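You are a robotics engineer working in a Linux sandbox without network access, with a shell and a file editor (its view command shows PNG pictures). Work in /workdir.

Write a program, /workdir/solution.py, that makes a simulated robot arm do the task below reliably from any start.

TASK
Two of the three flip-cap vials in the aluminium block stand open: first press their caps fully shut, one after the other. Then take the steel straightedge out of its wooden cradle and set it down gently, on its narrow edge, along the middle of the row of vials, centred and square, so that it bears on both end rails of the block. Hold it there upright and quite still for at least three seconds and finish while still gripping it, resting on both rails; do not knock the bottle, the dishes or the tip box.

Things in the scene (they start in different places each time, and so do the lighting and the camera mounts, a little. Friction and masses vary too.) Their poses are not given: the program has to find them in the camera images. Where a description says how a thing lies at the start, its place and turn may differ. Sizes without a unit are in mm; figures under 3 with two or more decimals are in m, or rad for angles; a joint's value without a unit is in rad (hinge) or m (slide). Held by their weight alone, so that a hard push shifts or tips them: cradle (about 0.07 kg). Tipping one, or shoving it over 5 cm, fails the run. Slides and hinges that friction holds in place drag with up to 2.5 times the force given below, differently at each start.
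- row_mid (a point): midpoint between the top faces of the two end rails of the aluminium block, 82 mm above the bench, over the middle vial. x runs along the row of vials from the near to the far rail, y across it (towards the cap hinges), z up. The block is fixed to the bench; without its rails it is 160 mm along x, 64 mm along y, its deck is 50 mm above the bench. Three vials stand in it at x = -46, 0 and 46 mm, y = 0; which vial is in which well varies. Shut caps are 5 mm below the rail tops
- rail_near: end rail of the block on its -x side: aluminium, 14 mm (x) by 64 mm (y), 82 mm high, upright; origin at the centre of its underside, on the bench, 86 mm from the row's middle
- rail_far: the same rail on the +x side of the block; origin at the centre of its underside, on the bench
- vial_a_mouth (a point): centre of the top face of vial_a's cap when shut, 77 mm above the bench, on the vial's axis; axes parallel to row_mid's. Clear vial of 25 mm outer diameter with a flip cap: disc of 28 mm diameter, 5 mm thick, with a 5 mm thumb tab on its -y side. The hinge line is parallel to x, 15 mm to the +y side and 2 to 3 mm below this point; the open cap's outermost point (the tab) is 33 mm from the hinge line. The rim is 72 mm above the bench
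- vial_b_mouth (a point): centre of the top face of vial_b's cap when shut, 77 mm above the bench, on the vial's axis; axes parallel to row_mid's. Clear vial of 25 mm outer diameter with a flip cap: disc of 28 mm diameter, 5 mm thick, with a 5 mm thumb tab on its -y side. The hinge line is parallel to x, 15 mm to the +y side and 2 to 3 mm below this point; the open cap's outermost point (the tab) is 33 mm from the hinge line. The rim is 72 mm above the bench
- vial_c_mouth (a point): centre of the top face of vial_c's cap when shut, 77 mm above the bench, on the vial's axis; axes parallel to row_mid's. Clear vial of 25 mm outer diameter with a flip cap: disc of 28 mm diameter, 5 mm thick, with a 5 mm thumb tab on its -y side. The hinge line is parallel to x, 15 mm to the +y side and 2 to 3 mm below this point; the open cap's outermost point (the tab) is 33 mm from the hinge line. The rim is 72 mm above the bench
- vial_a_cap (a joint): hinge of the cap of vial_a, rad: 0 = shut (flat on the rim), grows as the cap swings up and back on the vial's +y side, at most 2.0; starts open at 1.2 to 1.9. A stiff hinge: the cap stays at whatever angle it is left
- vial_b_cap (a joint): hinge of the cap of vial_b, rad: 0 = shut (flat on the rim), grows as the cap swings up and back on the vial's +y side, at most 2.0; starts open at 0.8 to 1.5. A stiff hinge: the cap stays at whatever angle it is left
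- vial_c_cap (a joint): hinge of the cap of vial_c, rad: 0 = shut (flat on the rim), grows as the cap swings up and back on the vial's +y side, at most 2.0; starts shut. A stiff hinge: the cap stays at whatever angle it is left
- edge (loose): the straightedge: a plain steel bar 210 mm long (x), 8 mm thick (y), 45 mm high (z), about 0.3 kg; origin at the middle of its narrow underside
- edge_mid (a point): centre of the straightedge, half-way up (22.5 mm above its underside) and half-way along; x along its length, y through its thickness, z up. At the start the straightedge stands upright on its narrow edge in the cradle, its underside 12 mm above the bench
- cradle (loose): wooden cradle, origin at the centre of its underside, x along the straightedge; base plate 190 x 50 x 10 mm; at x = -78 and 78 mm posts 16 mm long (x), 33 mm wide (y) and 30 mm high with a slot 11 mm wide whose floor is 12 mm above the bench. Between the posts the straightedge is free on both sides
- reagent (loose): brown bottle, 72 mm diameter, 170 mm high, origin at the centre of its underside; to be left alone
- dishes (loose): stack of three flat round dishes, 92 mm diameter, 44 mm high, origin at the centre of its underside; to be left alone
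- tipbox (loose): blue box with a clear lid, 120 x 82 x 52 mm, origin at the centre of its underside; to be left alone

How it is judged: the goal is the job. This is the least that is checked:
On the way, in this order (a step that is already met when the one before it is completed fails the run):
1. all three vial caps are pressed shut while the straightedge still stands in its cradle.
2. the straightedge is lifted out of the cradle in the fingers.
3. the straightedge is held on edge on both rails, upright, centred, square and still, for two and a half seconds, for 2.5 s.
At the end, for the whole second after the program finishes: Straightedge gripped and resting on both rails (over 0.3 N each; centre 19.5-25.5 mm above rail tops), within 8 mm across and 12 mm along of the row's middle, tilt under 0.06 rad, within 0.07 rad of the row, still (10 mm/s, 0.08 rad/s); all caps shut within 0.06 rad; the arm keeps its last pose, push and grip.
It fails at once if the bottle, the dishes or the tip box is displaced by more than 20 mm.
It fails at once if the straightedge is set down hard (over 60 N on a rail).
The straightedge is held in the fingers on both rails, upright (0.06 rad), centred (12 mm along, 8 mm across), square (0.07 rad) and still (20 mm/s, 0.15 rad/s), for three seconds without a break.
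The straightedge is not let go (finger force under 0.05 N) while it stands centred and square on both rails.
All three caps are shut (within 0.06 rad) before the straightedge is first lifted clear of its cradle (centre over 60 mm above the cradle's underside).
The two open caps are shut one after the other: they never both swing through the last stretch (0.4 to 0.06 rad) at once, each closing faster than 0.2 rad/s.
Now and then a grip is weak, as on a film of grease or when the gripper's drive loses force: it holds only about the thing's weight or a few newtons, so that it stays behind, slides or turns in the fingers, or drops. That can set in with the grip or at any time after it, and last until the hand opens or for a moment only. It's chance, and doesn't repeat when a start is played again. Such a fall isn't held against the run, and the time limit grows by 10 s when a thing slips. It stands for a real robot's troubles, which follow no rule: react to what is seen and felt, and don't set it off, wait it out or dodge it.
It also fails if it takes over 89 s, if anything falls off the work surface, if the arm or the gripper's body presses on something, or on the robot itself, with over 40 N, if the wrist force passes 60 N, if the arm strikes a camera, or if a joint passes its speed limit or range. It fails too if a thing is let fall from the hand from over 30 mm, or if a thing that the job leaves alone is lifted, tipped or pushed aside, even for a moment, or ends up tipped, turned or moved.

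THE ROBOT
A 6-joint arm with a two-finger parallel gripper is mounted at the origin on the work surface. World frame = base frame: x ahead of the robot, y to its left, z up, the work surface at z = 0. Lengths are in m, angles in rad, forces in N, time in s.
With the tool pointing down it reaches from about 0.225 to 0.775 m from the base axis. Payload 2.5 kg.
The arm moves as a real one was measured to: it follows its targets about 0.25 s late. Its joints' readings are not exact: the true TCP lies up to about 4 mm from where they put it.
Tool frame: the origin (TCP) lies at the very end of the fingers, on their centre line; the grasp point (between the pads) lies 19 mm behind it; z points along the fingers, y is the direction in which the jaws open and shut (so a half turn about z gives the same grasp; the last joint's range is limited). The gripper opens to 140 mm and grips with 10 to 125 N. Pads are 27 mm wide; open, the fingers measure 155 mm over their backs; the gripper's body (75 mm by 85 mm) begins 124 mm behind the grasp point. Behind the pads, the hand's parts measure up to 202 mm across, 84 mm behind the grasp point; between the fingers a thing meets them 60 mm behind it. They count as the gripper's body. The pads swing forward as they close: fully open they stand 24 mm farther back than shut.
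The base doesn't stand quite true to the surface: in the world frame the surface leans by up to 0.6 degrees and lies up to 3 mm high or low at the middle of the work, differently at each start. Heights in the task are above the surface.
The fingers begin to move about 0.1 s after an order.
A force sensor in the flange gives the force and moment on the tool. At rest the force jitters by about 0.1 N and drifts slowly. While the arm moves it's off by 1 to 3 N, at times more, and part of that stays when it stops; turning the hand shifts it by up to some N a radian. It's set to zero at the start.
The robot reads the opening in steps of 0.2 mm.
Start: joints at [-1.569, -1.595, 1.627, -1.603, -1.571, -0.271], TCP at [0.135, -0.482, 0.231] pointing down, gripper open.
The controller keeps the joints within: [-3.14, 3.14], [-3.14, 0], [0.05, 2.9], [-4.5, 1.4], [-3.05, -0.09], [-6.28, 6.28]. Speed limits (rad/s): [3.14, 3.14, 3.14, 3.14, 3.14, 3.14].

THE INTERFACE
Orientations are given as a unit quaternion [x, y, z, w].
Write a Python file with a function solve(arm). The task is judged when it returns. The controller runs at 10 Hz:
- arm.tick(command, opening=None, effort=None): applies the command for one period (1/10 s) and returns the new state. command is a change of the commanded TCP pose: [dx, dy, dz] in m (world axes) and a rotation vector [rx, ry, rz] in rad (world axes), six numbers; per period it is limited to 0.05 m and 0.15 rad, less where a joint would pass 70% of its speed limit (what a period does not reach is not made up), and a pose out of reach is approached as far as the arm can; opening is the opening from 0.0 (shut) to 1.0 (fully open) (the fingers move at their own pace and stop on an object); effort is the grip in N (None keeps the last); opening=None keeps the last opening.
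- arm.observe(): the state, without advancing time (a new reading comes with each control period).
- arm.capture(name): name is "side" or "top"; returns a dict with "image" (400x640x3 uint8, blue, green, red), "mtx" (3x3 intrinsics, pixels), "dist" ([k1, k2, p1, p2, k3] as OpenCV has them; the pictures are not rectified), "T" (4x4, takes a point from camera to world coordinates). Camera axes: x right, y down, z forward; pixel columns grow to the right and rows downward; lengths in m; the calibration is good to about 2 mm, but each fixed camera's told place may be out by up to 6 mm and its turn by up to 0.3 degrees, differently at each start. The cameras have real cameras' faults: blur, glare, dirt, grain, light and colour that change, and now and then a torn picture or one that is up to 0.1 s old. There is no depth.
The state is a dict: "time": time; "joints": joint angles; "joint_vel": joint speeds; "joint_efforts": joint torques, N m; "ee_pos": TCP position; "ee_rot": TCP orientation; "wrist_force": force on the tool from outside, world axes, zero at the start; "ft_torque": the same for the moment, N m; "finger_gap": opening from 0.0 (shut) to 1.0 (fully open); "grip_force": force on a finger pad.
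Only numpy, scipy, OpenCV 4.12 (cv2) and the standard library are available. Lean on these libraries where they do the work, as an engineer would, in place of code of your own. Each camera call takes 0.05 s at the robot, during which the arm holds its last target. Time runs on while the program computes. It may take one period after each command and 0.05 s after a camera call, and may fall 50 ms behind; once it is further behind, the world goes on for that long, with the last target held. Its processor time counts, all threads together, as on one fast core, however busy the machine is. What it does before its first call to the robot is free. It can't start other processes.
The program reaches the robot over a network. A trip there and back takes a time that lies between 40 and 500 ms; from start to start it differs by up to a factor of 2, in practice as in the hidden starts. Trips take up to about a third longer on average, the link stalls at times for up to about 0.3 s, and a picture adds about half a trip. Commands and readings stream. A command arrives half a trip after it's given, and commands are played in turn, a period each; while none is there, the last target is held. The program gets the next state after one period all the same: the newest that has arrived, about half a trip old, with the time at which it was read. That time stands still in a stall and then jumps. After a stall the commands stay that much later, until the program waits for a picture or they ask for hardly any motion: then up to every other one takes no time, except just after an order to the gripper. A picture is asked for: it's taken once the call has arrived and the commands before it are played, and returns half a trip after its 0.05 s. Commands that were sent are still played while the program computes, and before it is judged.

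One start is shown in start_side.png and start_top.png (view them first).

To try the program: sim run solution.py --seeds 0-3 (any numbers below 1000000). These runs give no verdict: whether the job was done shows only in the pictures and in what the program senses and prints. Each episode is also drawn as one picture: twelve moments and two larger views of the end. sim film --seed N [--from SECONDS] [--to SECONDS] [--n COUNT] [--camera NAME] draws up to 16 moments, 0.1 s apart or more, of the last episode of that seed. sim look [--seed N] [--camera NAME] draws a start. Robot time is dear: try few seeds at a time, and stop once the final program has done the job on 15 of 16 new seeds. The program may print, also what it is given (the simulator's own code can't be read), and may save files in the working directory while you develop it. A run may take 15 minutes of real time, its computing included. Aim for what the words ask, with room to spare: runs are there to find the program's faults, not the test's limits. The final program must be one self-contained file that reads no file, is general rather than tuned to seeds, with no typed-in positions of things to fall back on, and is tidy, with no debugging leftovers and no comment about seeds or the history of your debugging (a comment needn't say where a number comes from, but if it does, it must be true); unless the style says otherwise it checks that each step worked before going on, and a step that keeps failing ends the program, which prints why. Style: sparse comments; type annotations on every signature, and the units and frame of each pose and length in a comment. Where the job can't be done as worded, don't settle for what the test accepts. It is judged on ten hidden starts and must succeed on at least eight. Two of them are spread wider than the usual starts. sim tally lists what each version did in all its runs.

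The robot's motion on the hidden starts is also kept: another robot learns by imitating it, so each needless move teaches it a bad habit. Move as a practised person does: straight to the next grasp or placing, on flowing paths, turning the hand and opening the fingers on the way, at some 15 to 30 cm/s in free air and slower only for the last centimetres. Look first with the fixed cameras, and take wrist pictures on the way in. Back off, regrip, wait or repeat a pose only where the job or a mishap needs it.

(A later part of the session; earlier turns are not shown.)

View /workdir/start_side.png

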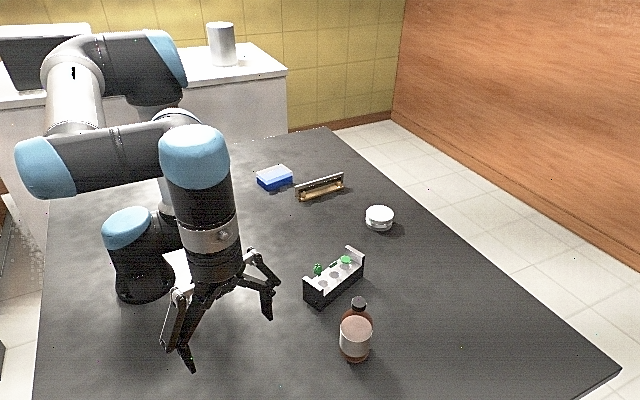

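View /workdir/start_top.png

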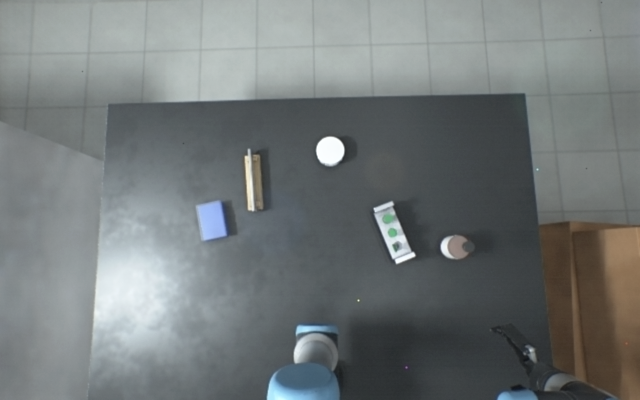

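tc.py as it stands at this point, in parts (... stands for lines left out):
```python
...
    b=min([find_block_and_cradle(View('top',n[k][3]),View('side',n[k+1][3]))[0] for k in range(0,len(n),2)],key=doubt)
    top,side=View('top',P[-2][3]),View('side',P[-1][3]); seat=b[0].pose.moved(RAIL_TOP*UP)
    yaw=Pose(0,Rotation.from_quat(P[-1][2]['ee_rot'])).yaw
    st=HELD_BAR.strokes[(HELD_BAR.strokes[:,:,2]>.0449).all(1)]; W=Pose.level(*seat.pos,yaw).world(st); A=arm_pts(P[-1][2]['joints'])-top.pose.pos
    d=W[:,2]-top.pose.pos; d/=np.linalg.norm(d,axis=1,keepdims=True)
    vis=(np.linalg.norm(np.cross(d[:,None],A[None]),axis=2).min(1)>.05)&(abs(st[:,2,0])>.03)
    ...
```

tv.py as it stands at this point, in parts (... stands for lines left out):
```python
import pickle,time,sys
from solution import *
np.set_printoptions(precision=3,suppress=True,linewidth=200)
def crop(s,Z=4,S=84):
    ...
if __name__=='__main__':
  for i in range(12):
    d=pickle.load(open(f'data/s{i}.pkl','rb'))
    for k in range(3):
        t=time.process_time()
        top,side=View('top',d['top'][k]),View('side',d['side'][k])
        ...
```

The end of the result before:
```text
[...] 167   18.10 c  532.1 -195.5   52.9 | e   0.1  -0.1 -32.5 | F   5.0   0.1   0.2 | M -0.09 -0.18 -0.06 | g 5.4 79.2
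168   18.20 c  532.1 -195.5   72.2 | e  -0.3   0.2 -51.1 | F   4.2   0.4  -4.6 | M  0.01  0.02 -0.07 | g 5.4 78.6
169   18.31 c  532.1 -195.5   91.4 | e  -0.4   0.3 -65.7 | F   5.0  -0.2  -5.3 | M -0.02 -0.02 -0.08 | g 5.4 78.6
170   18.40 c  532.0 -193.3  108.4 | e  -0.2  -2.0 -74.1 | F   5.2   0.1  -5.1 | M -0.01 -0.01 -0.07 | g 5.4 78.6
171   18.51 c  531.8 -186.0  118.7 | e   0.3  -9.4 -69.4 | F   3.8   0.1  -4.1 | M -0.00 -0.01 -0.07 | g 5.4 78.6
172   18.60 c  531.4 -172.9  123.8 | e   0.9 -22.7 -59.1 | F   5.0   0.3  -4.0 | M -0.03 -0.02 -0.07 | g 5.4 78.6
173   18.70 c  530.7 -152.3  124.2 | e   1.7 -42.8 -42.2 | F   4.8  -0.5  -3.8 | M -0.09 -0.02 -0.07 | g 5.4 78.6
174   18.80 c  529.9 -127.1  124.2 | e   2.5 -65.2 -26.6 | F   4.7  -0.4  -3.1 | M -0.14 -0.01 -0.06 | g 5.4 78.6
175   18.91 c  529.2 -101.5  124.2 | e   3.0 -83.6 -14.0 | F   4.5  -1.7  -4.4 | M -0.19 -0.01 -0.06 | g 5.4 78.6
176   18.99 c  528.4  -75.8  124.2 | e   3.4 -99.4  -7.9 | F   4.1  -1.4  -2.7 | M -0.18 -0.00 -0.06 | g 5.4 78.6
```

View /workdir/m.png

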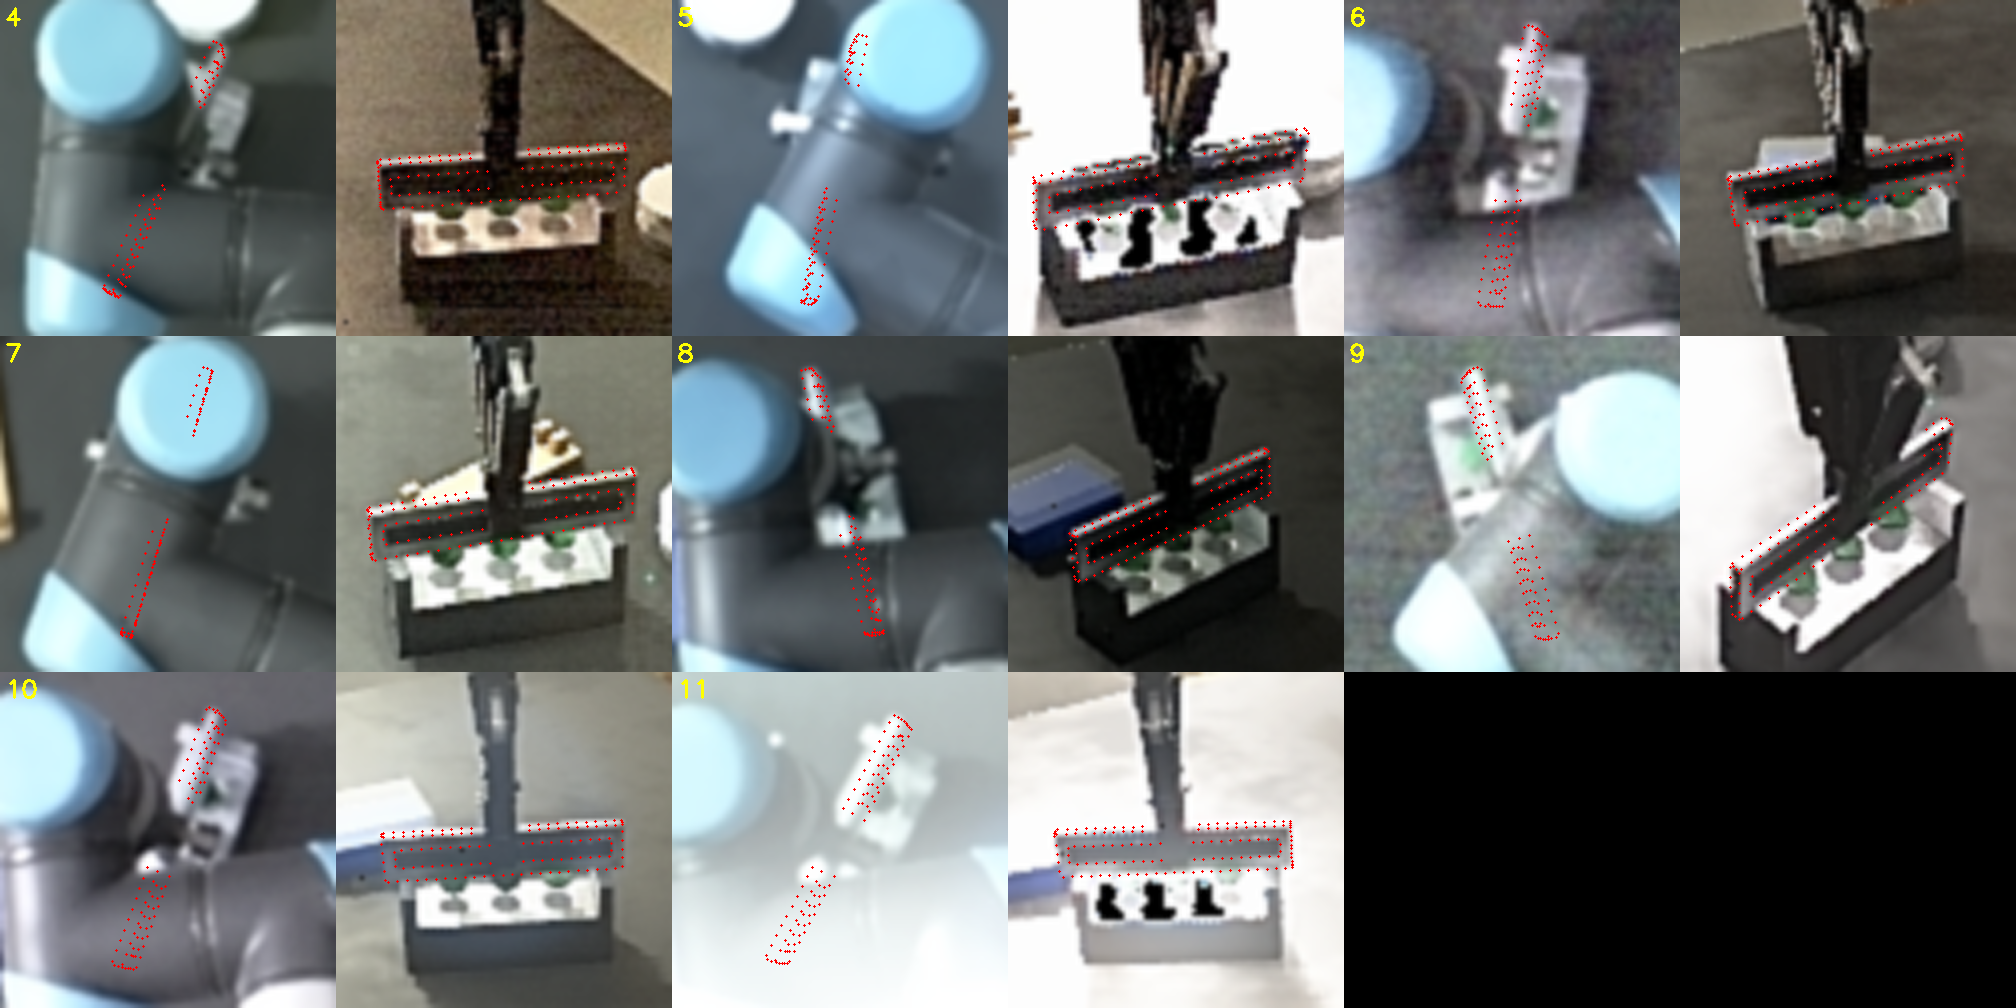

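```bash
cd /workdir; python3 - <<'E'
from ed import edit
edit([
(("        shoulder = sample(","    merit, place = max"),'''        brown = np.clip([brownness(above), brownness(beside)], -1, 2).sum()
        found.append((above.score + beside.score + 0.3 * brown, above.pose.pos))
'''),
("    grey = cv2.GaussianBlur(top.red",'''    def brownness(seen: Sighting) -> float:
        axis, around = np.outer([0.07, 0.09, 0.11], UP), np.array(ring(0.08, 0.07, 16))[:, 0]  # m, own frame
        glass, bench = (sample(seen.view.warm, seen.view.project(seen.pose.world(p))) for p in (axis, around))
        return float(glass.mean() - np.median(bench))

    grey = cv2.GaussianBlur(top.red'''),
(("    def add_bench_height","        self.best = self.prior + self.SPREAD"),'''    def solve(self) -> None:
        def residuals(scaled: Array) -> Array:
            q = self.prior + scaled * self.SPREAD
            felt = [] if self.felt_height is None else [(self.foot(q, self.BLOCK)[2] - self.felt_height) / 0.0005]
            return np.concatenate([scaled, felt] + [term(q) for term in self.terms])

'''),
("        self.terms: list","        self.felt_height: float | None = None  # of the bench under the block\n        self.terms: list"),
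('''        self.cap_height: float | None = None  # TCP on a shut cap, m, world z
''','''        self.cap_heights: dict[int, float] = {}  # TCP on each pressed cap, m, world z
        self.cradle_shift = np.zeros(3)  # since the first look, m, world
        self.grasp = self.robot.tcp  # TCP when the straightedge was gripped, m, world
'''),
("        for _ in range(4):\n            top, side","        for looks in range(1, 6):\n            top, side"),
("doubt(cradle)) < 1 and","doubt(cradle)) < min(looks, 2) and"),
(("    def shut_cap(","    # ------------------------------------------------------------ straightedge"),'''    def shut_cap(self, well: int, angle: float, previous: int | None) -> bool:
        """Tip the cap (open by `angle`, rad) over from behind with the shut fingers and press it home."""
        robot, block = self.robot, self.survey.block
        # m, block frame
        behind = HINGE[1] + CAP_REACH * max(-np.cos(min(angle + 0.35, 2.0)), 0.0) + FINGER_THICK + 0.014
        sweep, press_y = 0.094, -0.005
        near = CAP_TOP + (0.0 if self.cap_heights else 0.0045)
        if previous is None:
            above = self.over_well(well, behind, 0.14)
            way = self.rise_and_cross(above.pos[2], above, 0.02)
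        else:
            way = [Waypoint(self.over_well(previous, press_y, sweep), 0.15),
                   Waypoint(self.over_well(previous, behind + 0.004, sweep), 0.15, 0.015)]
        way += [Waypoint(self.over_well(well, behind, sweep), 0.15, 0.010),
                Waypoint(self.over_well(well, 0.003, sweep), 0.07, 0.008),
                Waypoint(self.over_well(well, press_y, near), 0.03)]
        free = [robot.wrench]
        for pose in plan(robot.target, way):
            _, y, z = block.local(robot.tcp.pos)
            if z > RAIL_TOP:
                robot.fingers(0.0)
            if y > behind - 0.012 or z > 0.12:
                free.append(robot.wrench)
            elif len(free) > 1 and np.linalg.norm((robot.wrench - free[-1])[:3]) > 30:
                robot.halt()
                return False
            robot.step(pose)
        touch = robot.touch_down(np.median(free[-3:], 0), CAP_FORCE, block.pos[2] + CAP_TOP - 0.012)
        if touch is None:
            return False
        robot.step(robot.target.moved(0.003 * UP))
        self.cap_heights[well] = touch[0]
        self.survey.felt_height = min(self.cap_heights.values()) - CAP_TOP
        self.survey.solve()
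        print(f"cap in well {well} pressed home at z = {touch[0] * 1e3:.1f} mm")
        return True

    def shut_caps(self, caps: Sequence[tuple[int, float]]) -> None:
        """Press the caps (well, angle in rad) until all stop at the same height."""
        for _ in range(3):
            previous = None
            for well, angle in caps:
                self.cap_heights.pop(well, None)
                previous = well if self.shut_cap(well, angle, previous) else None
            limit = min(self.cap_heights.values(), default=0.0) + 0.0018  # m, world z
            wells = {well for well, _ in caps} | set(self.cap_heights)
            caps = [(well, CAP_ANGLES[-1]) for well in wells if self.cap_heights.get(well, np.inf) > limit]
            if not caps:
                return
        raise Failure("a cap does not come down onto its rim")

'''),
(("    def reach_for(","        def hold(along"),'''    def reach_for_bar(self) -> None:
        """Straddle the straightedge in its cradle, as near its middle as the bottle allows."""
'''),
(("        def merit(along","    def close_on_bar"),'''        def merit(along: float) -> float:
            room = min(self.clearance(bar * hold(along)), self.clearance(seat * hold(along)), 0.012)
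            return room - 0.02 * abs(along)

        robot, seat, cradle = self.robot, self.seat, self.survey.cradle
        bar = Pose.level(*(cradle.pos + self.cradle_shift + SLOT_FLOOR * UP),
                         seat.yaw + wrap(cradle.yaw - seat.yaw, np.pi))
        in_bar = hold(max(np.linspace(-0.045, 0.045, 19), key=merit))
        self.grip, grasp = in_bar.inverse(), bar * in_bar
        way = [Waypoint(grasp, 0.12)]
        if np.linalg.norm((grasp.pos - robot.target.pos)[:2]) > 0.012:
            height = seat.pos[2] + 0.035  # m, world z
            way = self.rise_and_cross(height, grasp.moved((height - grasp.pos[2]) * UP), 0.03) + way
        free = robot.wrench
        for index, pose in enumerate(plan(robot.target, way)):
            if index == 4:
                robot.fingers(READY_GAP)
            robot.step(pose)
            if robot.tcp.pos[2] > bar.pos[2] + BAR_HEIGHT + 0.01:
                free = robot.wrench
            elif robot.wrench[2] - free[2] > 10:
                robot.halt()
                robot.move([Waypoint(robot.target.moved(0.02 * UP))], np.inf)
                raise Mishap("the fingers came down on something")
        robot.arrive(0.03)

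'''),
("                robot.holding = True\n","                robot.holding, self.grasp = True, robot.tcp\n"),
(("    def carry(","    def sight_held"),'''    def carry(self, headroom: float) -> None:
        """Bring the straightedge to just above the rails, and `headroom` (m, world z) higher."""
        robot = self.robot
        start, hand = robot.target, (self.seat * self.grip.inverse()).moved(headroom * UP)
        above = hand.moved(0.035 * UP)
        way = self.rise_and_cross(above.pos[2], above, 0.03) + [Waypoint(hand.moved(0.018 * UP), 0.1)]

        def gives_way() -> bool:
            return 0.0005 < robot.tcp.pos[2] - self.grasp.pos[2] < 0.012 and robot.grip_is_weak

        if robot.move(way, 14.0, gives_way):
            robot.arrive(0.004)
        elif np.linalg.norm(robot.target.pos - self.grasp.pos) > 0.03:
            raise Mishap("the straightedge ran into something")
        else:
            robot.move([Waypoint(start, 0.03)], 10.0)
            robot.wait(3)
            robot.release()
            raise Mishap("the grip gave way as the lift began")

'''),
(("    def aim(","        seen, shifted = self.sight"),'''    def aim(self) -> float:
        """Correct the survey and the grip from a picture; gives the doubt left in height (m, world z)."""
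'''),
("seen.pose.pos))\n            return\n","seen.pose.pos))\n            print(\"the straightedge has shifted in the fingers\")\n            return 0.008\n"),
("grasp.local(survey.foot(q, Survey.CRADLE) + SLOT_FLOOR * UP)","grasp.local(survey.foot(q, Survey.CRADLE) + shift + SLOT_FLOOR * UP)"),
("survey, hand = self.survey, self.robot.tcp","survey, hand, grasp, shift = self.survey, self.robot.tcp, self.grasp, self.cradle_shift"),
("self.grip.rot)\n","self.grip.rot)\n        return 0.0045\n"),
(("    def set_down(","    def seating_error"),'''    def set_down(self, hand: Pose, margin: float) -> Array:
        """Lower onto the rails and even out their loads; gives the wrench just before contact.

        `hand` is the expected TCP pose (m, world); the last `margin` (m) above it is felt for.
        """
        robot = self.robot
        free = robot.wrench
        robot.move([Waypoint(hand.moved(margin * UP), 0.04)], 6.0)
        touch = robot.touch_down(free, 3.5, hand.pos[2] - margin - 0.004)
        if touch is not None:
            height, free = touch
            if self.bear_down(height, free):
                return free
        print("the fingers slide: the straightedge rests on the rails by its own weight")
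        return free

    def bear_down(self, height: float, free: Array) -> bool:
        """From first contact at TCP `height` (m, world z), load both rails alike; False if the fingers slide."""
        robot = self.robot
        robot.step(robot.target.moved((height - 0.9 * SEAT_FORCE / STIFFNESS - robot.target.pos[2]) * UP))
        robot.wait(3)
        settled, pitch = 0, 0.0  # pitch in rad, about the row's y axis
        for _ in range(80):
            load, moment = self.rail_loads(robot.wrench - free)
            print("DBG", round(load, 1), round(moment, 2), end=";")
            good = abs(load - SEAT_FORCE) < 0.3 * SEAT_FORCE and abs(moment) < 0.4 * RAIL_X * load
            settled = settled + 1 if good else 0
            if settled == 3:
                return True
            if robot.grip_is_weak or robot.target.pos[2] < height - 0.004 - RAIL_X * abs(pitch):
                return False
            sink, turn = max(0.2 * (SEAT_FORCE - load) / STIFFNESS, -3e-4), 0.0012 * moment
            pitch += turn
            robot.step(robot.target.moved(-sink * UP, turn * self.seat.rot.apply(EY)))
        raise Failure("the straightedge does not come to bear on both rails")

'''),
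(("    def seating_error(","\n\ndef solve"),'''    def seating_error(self) -> tuple[Array, float]:
        """Offset (m, block frame) and turn (rad) of the resting straightedge from the row's middle."""
        seat = self.block_seen[1].pose.moved(RAIL_TOP * UP)
        fits = [fit(self.robot.look("side"), HELD_BAR, seat, 4) for _ in range(3)]
        if np.median([s.score for s in fits]) < 0.5:
            raise Mishap("the straightedge is not seen on the rails")
        errors = np.median([np.r_[seat.local(s.pose.pos), s.pose.yaw - seat.yaw] for s in fits], 0)
        return errors[:3], float(errors[3])

    def place(self, margin: float) -> Array:
        """Seat the straightedge centred and square, feeling for the last `margin` (m, world z)."""
        robot = self.robot
        hand = self.seat * self.grip.inverse()
        lowest = hand.pos[2] - 0.002  # m, world z
        for slack in (1.0, 1.2, 1.4, 1.6):
            free = self.set_down(hand, margin)
            offset, turn = self.seating_error()
            print(f"seated {offset[0] * 1e3:.1f} mm along, {offset[1] * 1e3:.1f} mm across, turned {turn:.3f} rad")
            square = abs(turn) < 0.045 * slack
            if square and abs(offset[0]) < 0.006 * slack and abs(offset[1]) < 0.0038 * slack:
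                return free
            hand = Pose(np.r_[robot.target.pos[:2], max(robot.tcp.pos[2], lowest)], robot.target.rot)
            robot.move([Waypoint(hand.moved(0.003 * UP), 0.03)])
            robot.arrive(0.0015)
            hand, margin = hand.moved(-0.85 * self.seat.rot.apply(offset), (0.0 if square else -turn / 2) * UP), 0.002
        raise Failure("the straightedge cannot be centred on the row")

    def hold(self, free: Array) -> None:
        """Keep still for HOLD_TIME, counted afresh whenever the load jumps."""
        robot = self.robot
        steady = [robot.wrench]
        for _ in range(150):
            wrench = robot.wait(1)
            steady = steady + [wrench] if abs(wrench[2] - steady[-1][2]) < 4 else [wrench]
            if len(steady) > HOLD_TIME / PERIOD:
                load, moment = self.rail_loads(np.mean(steady, 0) - free)
                near, far = (load + moment / RAIL_X) / 2, (load - moment / RAIL_X) / 2
                print(f"held still, with {near:.1f} N felt on the near rail and {far:.1f} N on the far rail")
                return
        raise Failure("the straightedge does not keep still")

    def recover(self) -> None:
        """Open the empty hand and find the straightedge in its cradle again."""
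        robot, before = self.robot, self.cradle_seen[1]
        robot.release()
        for _ in range(3):
            seen = fit(robot.look("side"), LOADED_CRADLE, before.pose, 4)
            print("DBG recover", seen.score, before.score, seen.pose.pos - before.pose.pos)
            if seen.score > 0.65 * before.score:
                self.cradle_shift = seen.pose.pos - before.pose.pos
                return
        raise Failure("the straightedge has fallen outside its cradle and cannot be taken up on edge")

    def run(self) -> None:
        self.shut_caps(self.open_caps())
        caps_checked = False
        for _ in range(6):
            try:
                headroom = 0.04 if self.robot.holding else 0.0  # m, world z
                if not self.robot.holding:
                    self.reach_for_bar()
                    still_open = [] if caps_checked else self.caps_still_open()
                    if still_open:
                        print("a cap still stands open")
                        self.shut_caps(still_open)
                        continue
                    caps_checked = True
                    self.close_on_bar()
                self.carry(headroom)
                self.hold(self.place(self.aim()))
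                return
            except Mishap as mishap:
                print(mishap)
                if not self.robot.holding:
                    self.recover()
        raise Failure("too many mishaps")
'''),
('''        self.order = {"opening": gap / FULL_GAP, "effort": effort}
''','''        if gap != self.ordered_gap:
            self.order, self.ordered_gap = {"opening": gap / FULL_GAP, "effort": GRIP_EFFORT}, gap
'''),
("gap: float, effort: float = GRIP_EFFORT)","gap: float)"),(" and a grip (N); sent","; it is sent"),
("        self.holding = False\n\n","        self.ordered_gap = FULL_GAP  # m, along tool y\n        self.holding = False\n\n"),
("    def look(self",'''    @property
    def grip_is_weak(self) -> bool:
        return self.state["grip_force"] < 0.4 * GRIP_EFFORT

    def look(self'''),
('''            raise Slip("the straightedge left''','''            self.holding = False
            raise Slip("the straightedge left'''),
('"""The straightedge is no longer properly in the fingers."""','"""A setback with the straightedge, after which the step can be tried again."""'),
("except (Failure, Slip)","except Failure"),
("FAST = 0.28","PERIOD = 0.1  # s\nFAST = 0.28"),("times[-1] / 0.1","times[-1] / PERIOD"),("HOLD_TIME = 3.5","HOLD_TIME = 3.4"),
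('''        robot = self.robot
        steady = [robot.wrench]
''','''        robot = self.robot
        steady, since = [robot.wrench], robot.state["time"]
'''),
('''            steady = steady + [wrench] if abs(wrench[2] - steady[-1][2]) < 4 else [wrench]
            if len(steady) > HOLD_TIME / PERIOD:
''','''            if abs(wrench[2] - steady[-1][2]) > 4:
                steady, since = [], robot.state["time"]
            steady.append(wrench)
            if robot.state["time"] - since > HOLD_TIME:
'''),
])
s=open('solution.py').read().replace('Slip','Mishap'); open('solution.py','w').write(s)
open('sol_b.py','w').write(s.replace("    merit, place = max(found, key=lambda item: item[0], default=(0.0, None))","    merit, place = max(found, key=lambda item: item[0], default=(0.0, None)); print('   bottle',place,round(merit,2),max([m for m,p in found if np.linalg.norm(p-place)>.03],default=0))"))
edit([("(HELD_BAR.strokes[:,:,2]>.0449).all(1)];","[0]]; st=HELD_BAR.seen_from(seat.local(top.pose.pos))[0]; st=st[(st[:,:,2]>.0449).all(1)|(st[:,:,2]<.0001).all(1)];")],'tc.py')
E
sed 's/from solution/from sol_b/; s/for k in range(3)/for k in (2,)/' tv.py > tv2.py; python3 tv2.py | grep bottle; python3 tc.py 4 6 8 9 10 11
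sed -i 's/| grep -v -E "printed:|  key"/| grep -v -E "printed:|  key|drawn" | sed -E "s\/([0-9]\\.[0-9]{4})[0-9]+\/\\1\/g"/' go.sh; ./go.sh 12-23; python3 tc.py $(seq 12 23)
```

View /workdir/m.png

```text
   bottle [ 0.423 -0.417  0.   ] 4.03 2.442111511050035
   bottle [ 0.448 -0.437  0.   ] 3.63 2.197694274833904
   bottle [ 0.427 -0.401  0.   ] 3.77 2.402453396218207
   bottle [ 0.415 -0.45   0.   ] 3.84 2.5391798817855467
   bottle [ 0.402 -0.419  0.   ] 3.7 2.1229438228323314
   bottle [ 0.431 -0.418  0.   ] 3.39 2.1314388658526044
   bottle [ 0.35  -0.401  0.   ] 3.2 2.2056753711531294
   bottle [ 0.407 -0.376  0.   ] 3.67 2.1240332931535084
   bottle [ 0.378 -0.433  0.   ] 3.2 2.131169983106874
   bottle [ 0.459 -0.459  0.   ] 3.46 1.5538378921937614
   bottle [ 0.38  -0.404  0.   ] 3.62 2.076343841634778
   bottle [ 0.371 -0.451  0.   ] 3.42 1.8047227797680718
4 top across 2.75 score 1.43 n 4 yaw 0.001 | side [ 1.287 -2.603] 1.43
6 top across -2.75 score 1.26 n 8 yaw -0.008 | side [3.539 2.817] 1.28
8 top across 5.5 score 1.71 n 3 yaw -0.003 | side [ 1.274 -0.594] 1.41
9 top across 2.75 score 1.27 n 10 yaw 0.001 | side [ 0.951 -0.551] 1.54
10 top across -5.25 score 1.21 n 7 yaw 0.029 | side [-0.163 -0.257] 1.11
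11 top across 8.25 score 0.97 n 10 yaw 0.029 | side [-0.005  0.669] 1.2
seed 12: ran (25.57 s, 0.78 s of it while the program computed)
  peaks : {'wrist_N': 26.46, 'joint_speed': 0.18}
    cap in well 1 pressed home at z = 77.6 mm
    cap in well 0 pressed home at z = 77.3 mm
    DBG held 1.6751 1.6714 [-0.0019  0.0025 -0.    ] 0.0010 [-0.0025 -0.      0.0021] [-0.      0.0005  0.    ]
    DBG 15.7 0.2;DBG 14.3 0.26;DBG 13.3 0.32;seated 0.2 mm along, -0.3 mm across, turned 0.003 rad
    held still, with 7.8 N felt on the near rail and 4.9 N on the far rail
    grip from [(13.7, 5.4, 79)] weak []
seed 13: ran (23.99 s, 0.74 s of it while the program computed)
  peaks : {'wrist_N': 29.11, 'joint_speed': 0.19}
    cap in well 1 pressed home at z = 75.1 mm
    cap in well 0 pressed home at z = 75.4 mm
    DBG held 1.2793 1.2844 [0.0007 0.0013 0.    ] -0.0207 [-0.0003 -0.      0.0013] [0.     0.0199 0.    ]
    DBG 14.0 -0.07;DBG 12.9 -0.06;DBG 13.2 -0.21;seated 1.0 mm along, 0.7 mm across, turned -0.031 rad
    held still, with 6.0 N felt on the near rail and 7.5 N on the far rail
    grip from [(13.0, 6.3, 52)] weak []
seed 14: ran (23.94 s, 1.15 s of it while the program computed)
  peaks : {'wrist_N': 23.62, 'joint_speed': 0.17}
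    cap in well 1 pressed home at z = 76.1 mm
    cap in well 2 pressed home at z = 76.2 mm
    DBG held 1.5106 1.5078 [ 0.0008  0.003  -0.    ] 0.0035 [-0.002  -0.      0.0043] [-0.     -0.0142 -0.    ]
    DBG 12.4 0.01;DBG 11.9 0.0;DBG 11.4 0.12;seated 0.8 mm along, -1.2 mm across, turned 0.007 rad
    held still, with 6.0 N felt on the near rail and 6.1 N on the far rail
    grip from [(13.5, 7.6, 9)] weak []
seed 15: ran (23.67 s, 0.64 s of it while the program computed)
  peaks : {'wrist_N': 32.85, 'joint_speed': 0.4}
    cap in well 0 pressed home at z = 73.8 mm
    cap in well 1 pressed home at z = 73.7 mm
    DBG held 1.4125 1.4126 [ 0.0024 -0.0033  0.    ] -0.0004 [ 0.0022  0.     -0.0022] [0. 0. 0.]
    DBG 15.8 0.23;DBG 14.9 0.2;DBG 14.4 0.29;seated 0.2 mm along, 0.6 mm across, turned 0.002 rad
    held still, with 8.4 N felt on the near rail and 5.5 N on the far rail
    grip from [(13.6, 7.6, 9)] weak []
seed 16: ran (23.91 s, 0.71 s of it while the program computed)
  peaks : {'wrist_N': 27.38, 'joint_speed': 0.18}
    cap in well 2 pressed home at z = 78.5 mm
    cap in well 0 pressed home at z = 78.8 mm
    DBG held 1.6804 1.6928 [ 0.0003 -0.006   0.    ] 0.0060 [ 0.0023 -0.     -0.0061] [-0.      0.0087 -0.    ]
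    DBG 12.8 -0.03;DBG 12.5 0.11;DBG 12.2 0.12;seated 0.8 mm along, -2.0 mm across, turned -0.006 rad
    held still, with 6.8 N felt on the near rail and 6.0 N on the far rail
    grip from [(13.2, 6.3, 52)] weak []
seed 17: ran (25.2 s, 0.62 s of it while the program computed)
  peaks : {'wrist_N': 24.28, 'joint_speed': 0.24}
    cap in well 1 pressed home at z = 78.4 mm
    cap in well 0 pressed home at z = 78.5 mm
    DBG held 1.3082 1.3074 [ 0.0013 -0.001   0.    ] -0.0032 [ 0.0015  0.     -0.0006] [-0.      0.0009  0.    ]
    DBG 12.9 -0.17;DBG 12.5 -0.11;DBG 12.2 -0.02;seated 1.6 mm along, 3.7 mm across, turned 0.001 rad
    held still, with 5.7 N felt on the near rail and 6.9 N on the far rail
    grip from [(14.3, 7.6, 9)] weak []
seed 18: ran (29.96 s, 0.6 s of it while the program computed)
  peaks : {'wrist_N': 30.35, 'joint_speed': 0.17}
    cap in well 1 pressed home at z = 76.7 mm
    cap in well 0 pressed home at z = 76.5 mm
    DBG held 1.2476 1.2449 [-0.0024  0.0018 -0.    ] -0.0033 [-0.0027 -0.      0.0016] [ 0.      0.0025 -0.    ]
    DBG 7.8 0.03;DBG 7.1 0.03;DBG 6.4 0.02;DBG 6.7 0.12;DBG 7.9 0.15;DBG 8.7 0.02;DBG 10.3 0.03;DBG 10.1 0.06;DBG 10.1 0.04;DBG 10.2 0.05;DBG 10.2 0.04;DBG 10.2 0.0;DBG 9.8 -0.02;DBG 9.9 -0.0;DBG 9.9 0.05;DBG 10.2 0.12;DBG 10.1 0.06;DBG 10.0 0.05;DBG 10.1 0.08;DBG 9.8 0.14;DBG 10.6 0.01;DBG 10.4 0.03;DBG 9.9 -0.01;DBG 10.2 0.11;DBG 9.6 0.06;DBG 9.9 0.16;DBG 10.0 0.1;DBG 9.6 0.19;DBG 9.7 0.06;DBG 9.9 0.16;DBG 9.7 0.13;DBG 9.8 0.01;DBG 9.8 0.09;DBG 9.4 0.13;DBG 9.3 0.02;DBG 9.4 0.1;DBG 9.7 0.15;DBG 9.6 -0.06;DBG 9.7 0.0;DBG 9.5 -0.11;DBG 9.7 -0.03;DBG 9.4 0.09;DBG 9.9 0.01;DBG 9.4 -0.02;the fingers slide: the straightedge rests on the rails by its own weight
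    seated -0.2 mm along, -1.9 mm across, turned -0.004 rad
    held still, with 5.1 N felt on the near rail and 4.7 N on the far rail
    grip from [(13.7, 5.5, 80)] weak []
seed 19: ran (25.72 s, 0.68 s of it while the program computed)
  peaks : {'wrist_N': 25.18, 'joint_speed': 0.17}
    cap in well 2 pressed home at z = 74.3 mm
    cap in well 1 pressed home at z = 74.2 mm
    DBG held 1.7319 1.7263 [-0.0021  0.0038 -0.    ] -0.0028 [-0.0028 -0.      0.0033] [0.     0.0024 0.    ]
    DBG 14.4 -0.07;DBG 13.3 0.04;DBG 12.9 0.05;seated 0.8 mm along, -0.9 mm across, turned -0.001 rad
    held still, with 6.7 N felt on the near rail and 6.0 N on the far rail
    grip from [(14.1, 5.5, 79)] weak []
seed 20: ran (27.17 s, 0.57 s of it while the program computed)
  peaks : {'wrist_N': 29.93, 'joint_speed': 0.16}
    cap in well 0 pressed home at z = 77.7 mm
    cap in well 1 pressed home at z = 77.8 mm
    the grip gave way as the lift began
    DBG recover 1.5847 1.9900 [-0.0034 -0.0028 -0.    ]
    DBG held 1.8386 1.8368 [ 0.0028 -0.0013  0.    ] 0.0018 [ 0.0037 -0.     -0.0015] [-0.     -0.0024  0.    ]
    DBG 12.4 -0.04;DBG 12.1 0.01;DBG 12.3 0.11;seated 0.3 mm along, -0.5 mm across, turned 0.001 rad
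    held still, with 6.3 N felt on the near rail and 6.4 N on the far rail
    grip from [(13.4, 5.5, 80)] weak [(13.6, 7.0, 32), (13.7, 7.6, 11), (13.8, 7.6, 9), (13.9, 7.6, 7), (14.0, 7.6, 9), (14.1, 7.6, 11), (14.2, 7.6, 13), (14.3, 7.6, 14), (14.4, 7.6, 11)]
seed 21: ran (25.99 s, 0.56 s of it while the program computed)
  peaks : {'wrist_N': 28.25, 'joint_speed': 0.25}
    cap in well 1 pressed home at z = 76.6 mm
    cap in well 2 pressed home at z = 76.3 mm
    DBG held 1.3844 1.4067 [0.0014 0.0088 0.    ] -0.0405 [0.0014 0.     0.0052] [-0.     0.023  0.   ]
    DBG 14.0 0.06;DBG 13.1 0.21;DBG 12.6 0.19;seated 1.8 mm along, 3.1 mm across, turned -0.017 rad
    held still, with 6.7 N felt on the near rail and 5.8 N on the far rail
    grip from [(14.3, 5.5, 80)] weak []
seed 22: ran (24.46 s, 0.63 s of it while the program computed)
  peaks : {'wrist_N': 27.1, 'joint_speed': 0.19}
    cap in well 2 pressed home at z = 73.8 mm
    cap in well 1 pressed home at z = 73.9 mm
    DBG held 1.4311 1.4222 [-0.0026 -0.0003 -0.    ] -0.0126 [-0.0014 -0.     -0.0005] [0.     0.0037 0.    ]
    DBG 13.0 0.11;DBG 12.2 0.14;DBG 12.2 0.13;seated 1.3 mm along, -1.8 mm across, turned -0.011 rad
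    held still, with 6.9 N felt on the near rail and 5.9 N on the far rail
    grip from [(14.1, 5.4, 80)] weak []
seed 23: ran (23.78 s, 0.59 s of it while the program computed)
  peaks : {'wrist_N': 25.17, 'joint_speed': 0.29}
    cap in well 1 pressed home at z = 77.9 mm
    cap in well 2 pressed home at z = 77.9 mm
    DBG held 1.6077 1.6070 [ 0.0036 -0.0021  0.    ] -0.0066 [ 0.0033  0.     -0.0014] [0.     0.0047 0.    ]
    DBG 15.5 -0.07;DBG 14.7 0.03;DBG 14.3 -0.05;seated 1.9 mm along, -0.2 mm across, turned -0.001 rad
    held still, with 6.9 N felt on the near rail and 6.8 N on the far rail
    grip from [(12.8, 5.5, 80)] weak []
12 run
12 hidden yaw 0.0 | side [ 0.355 -0.222] 1.64
13 hidden yaw 0.004 | side [0.866 0.589] 1.46
14 top across -5.0 score 1.52 n 6 yaw -0.0 | side [ 0.903 -1.084] 1.4
15 top across 2.0 score 1.73 n 7 yaw -0.007 | side [0.064 0.616] 1.33
16 hidden yaw 0.003 | side [-0.019 -2.246] 1.71
17 top across -1.5 score 1.18 n 6 yaw -0.003 | side [1.604 3.881] 1.21
18 top across -1.5 score 1.59 n 4 yaw 0.002 | side [-0.162 -1.905] 1.65
19 top across 0.75 score 0.97 n 3 yaw -0.005 | side [ 0.809 -0.937] 1.78
20 top across 0.5 score 1.56 n 7 yaw 0.001 | side [ 0.299 -0.52 ] 1.81
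21 top across -0.5 score 1.35 n 10 yaw -0.005 | side [1.534 0.582] 1.21
22 hidden yaw -0.002 | side [ 1.231 -1.807] 1.56
23 top across -3.0 score 1.39 n 7 yaw 0.006 | side [ 2.058 -0.156] 1.6
```

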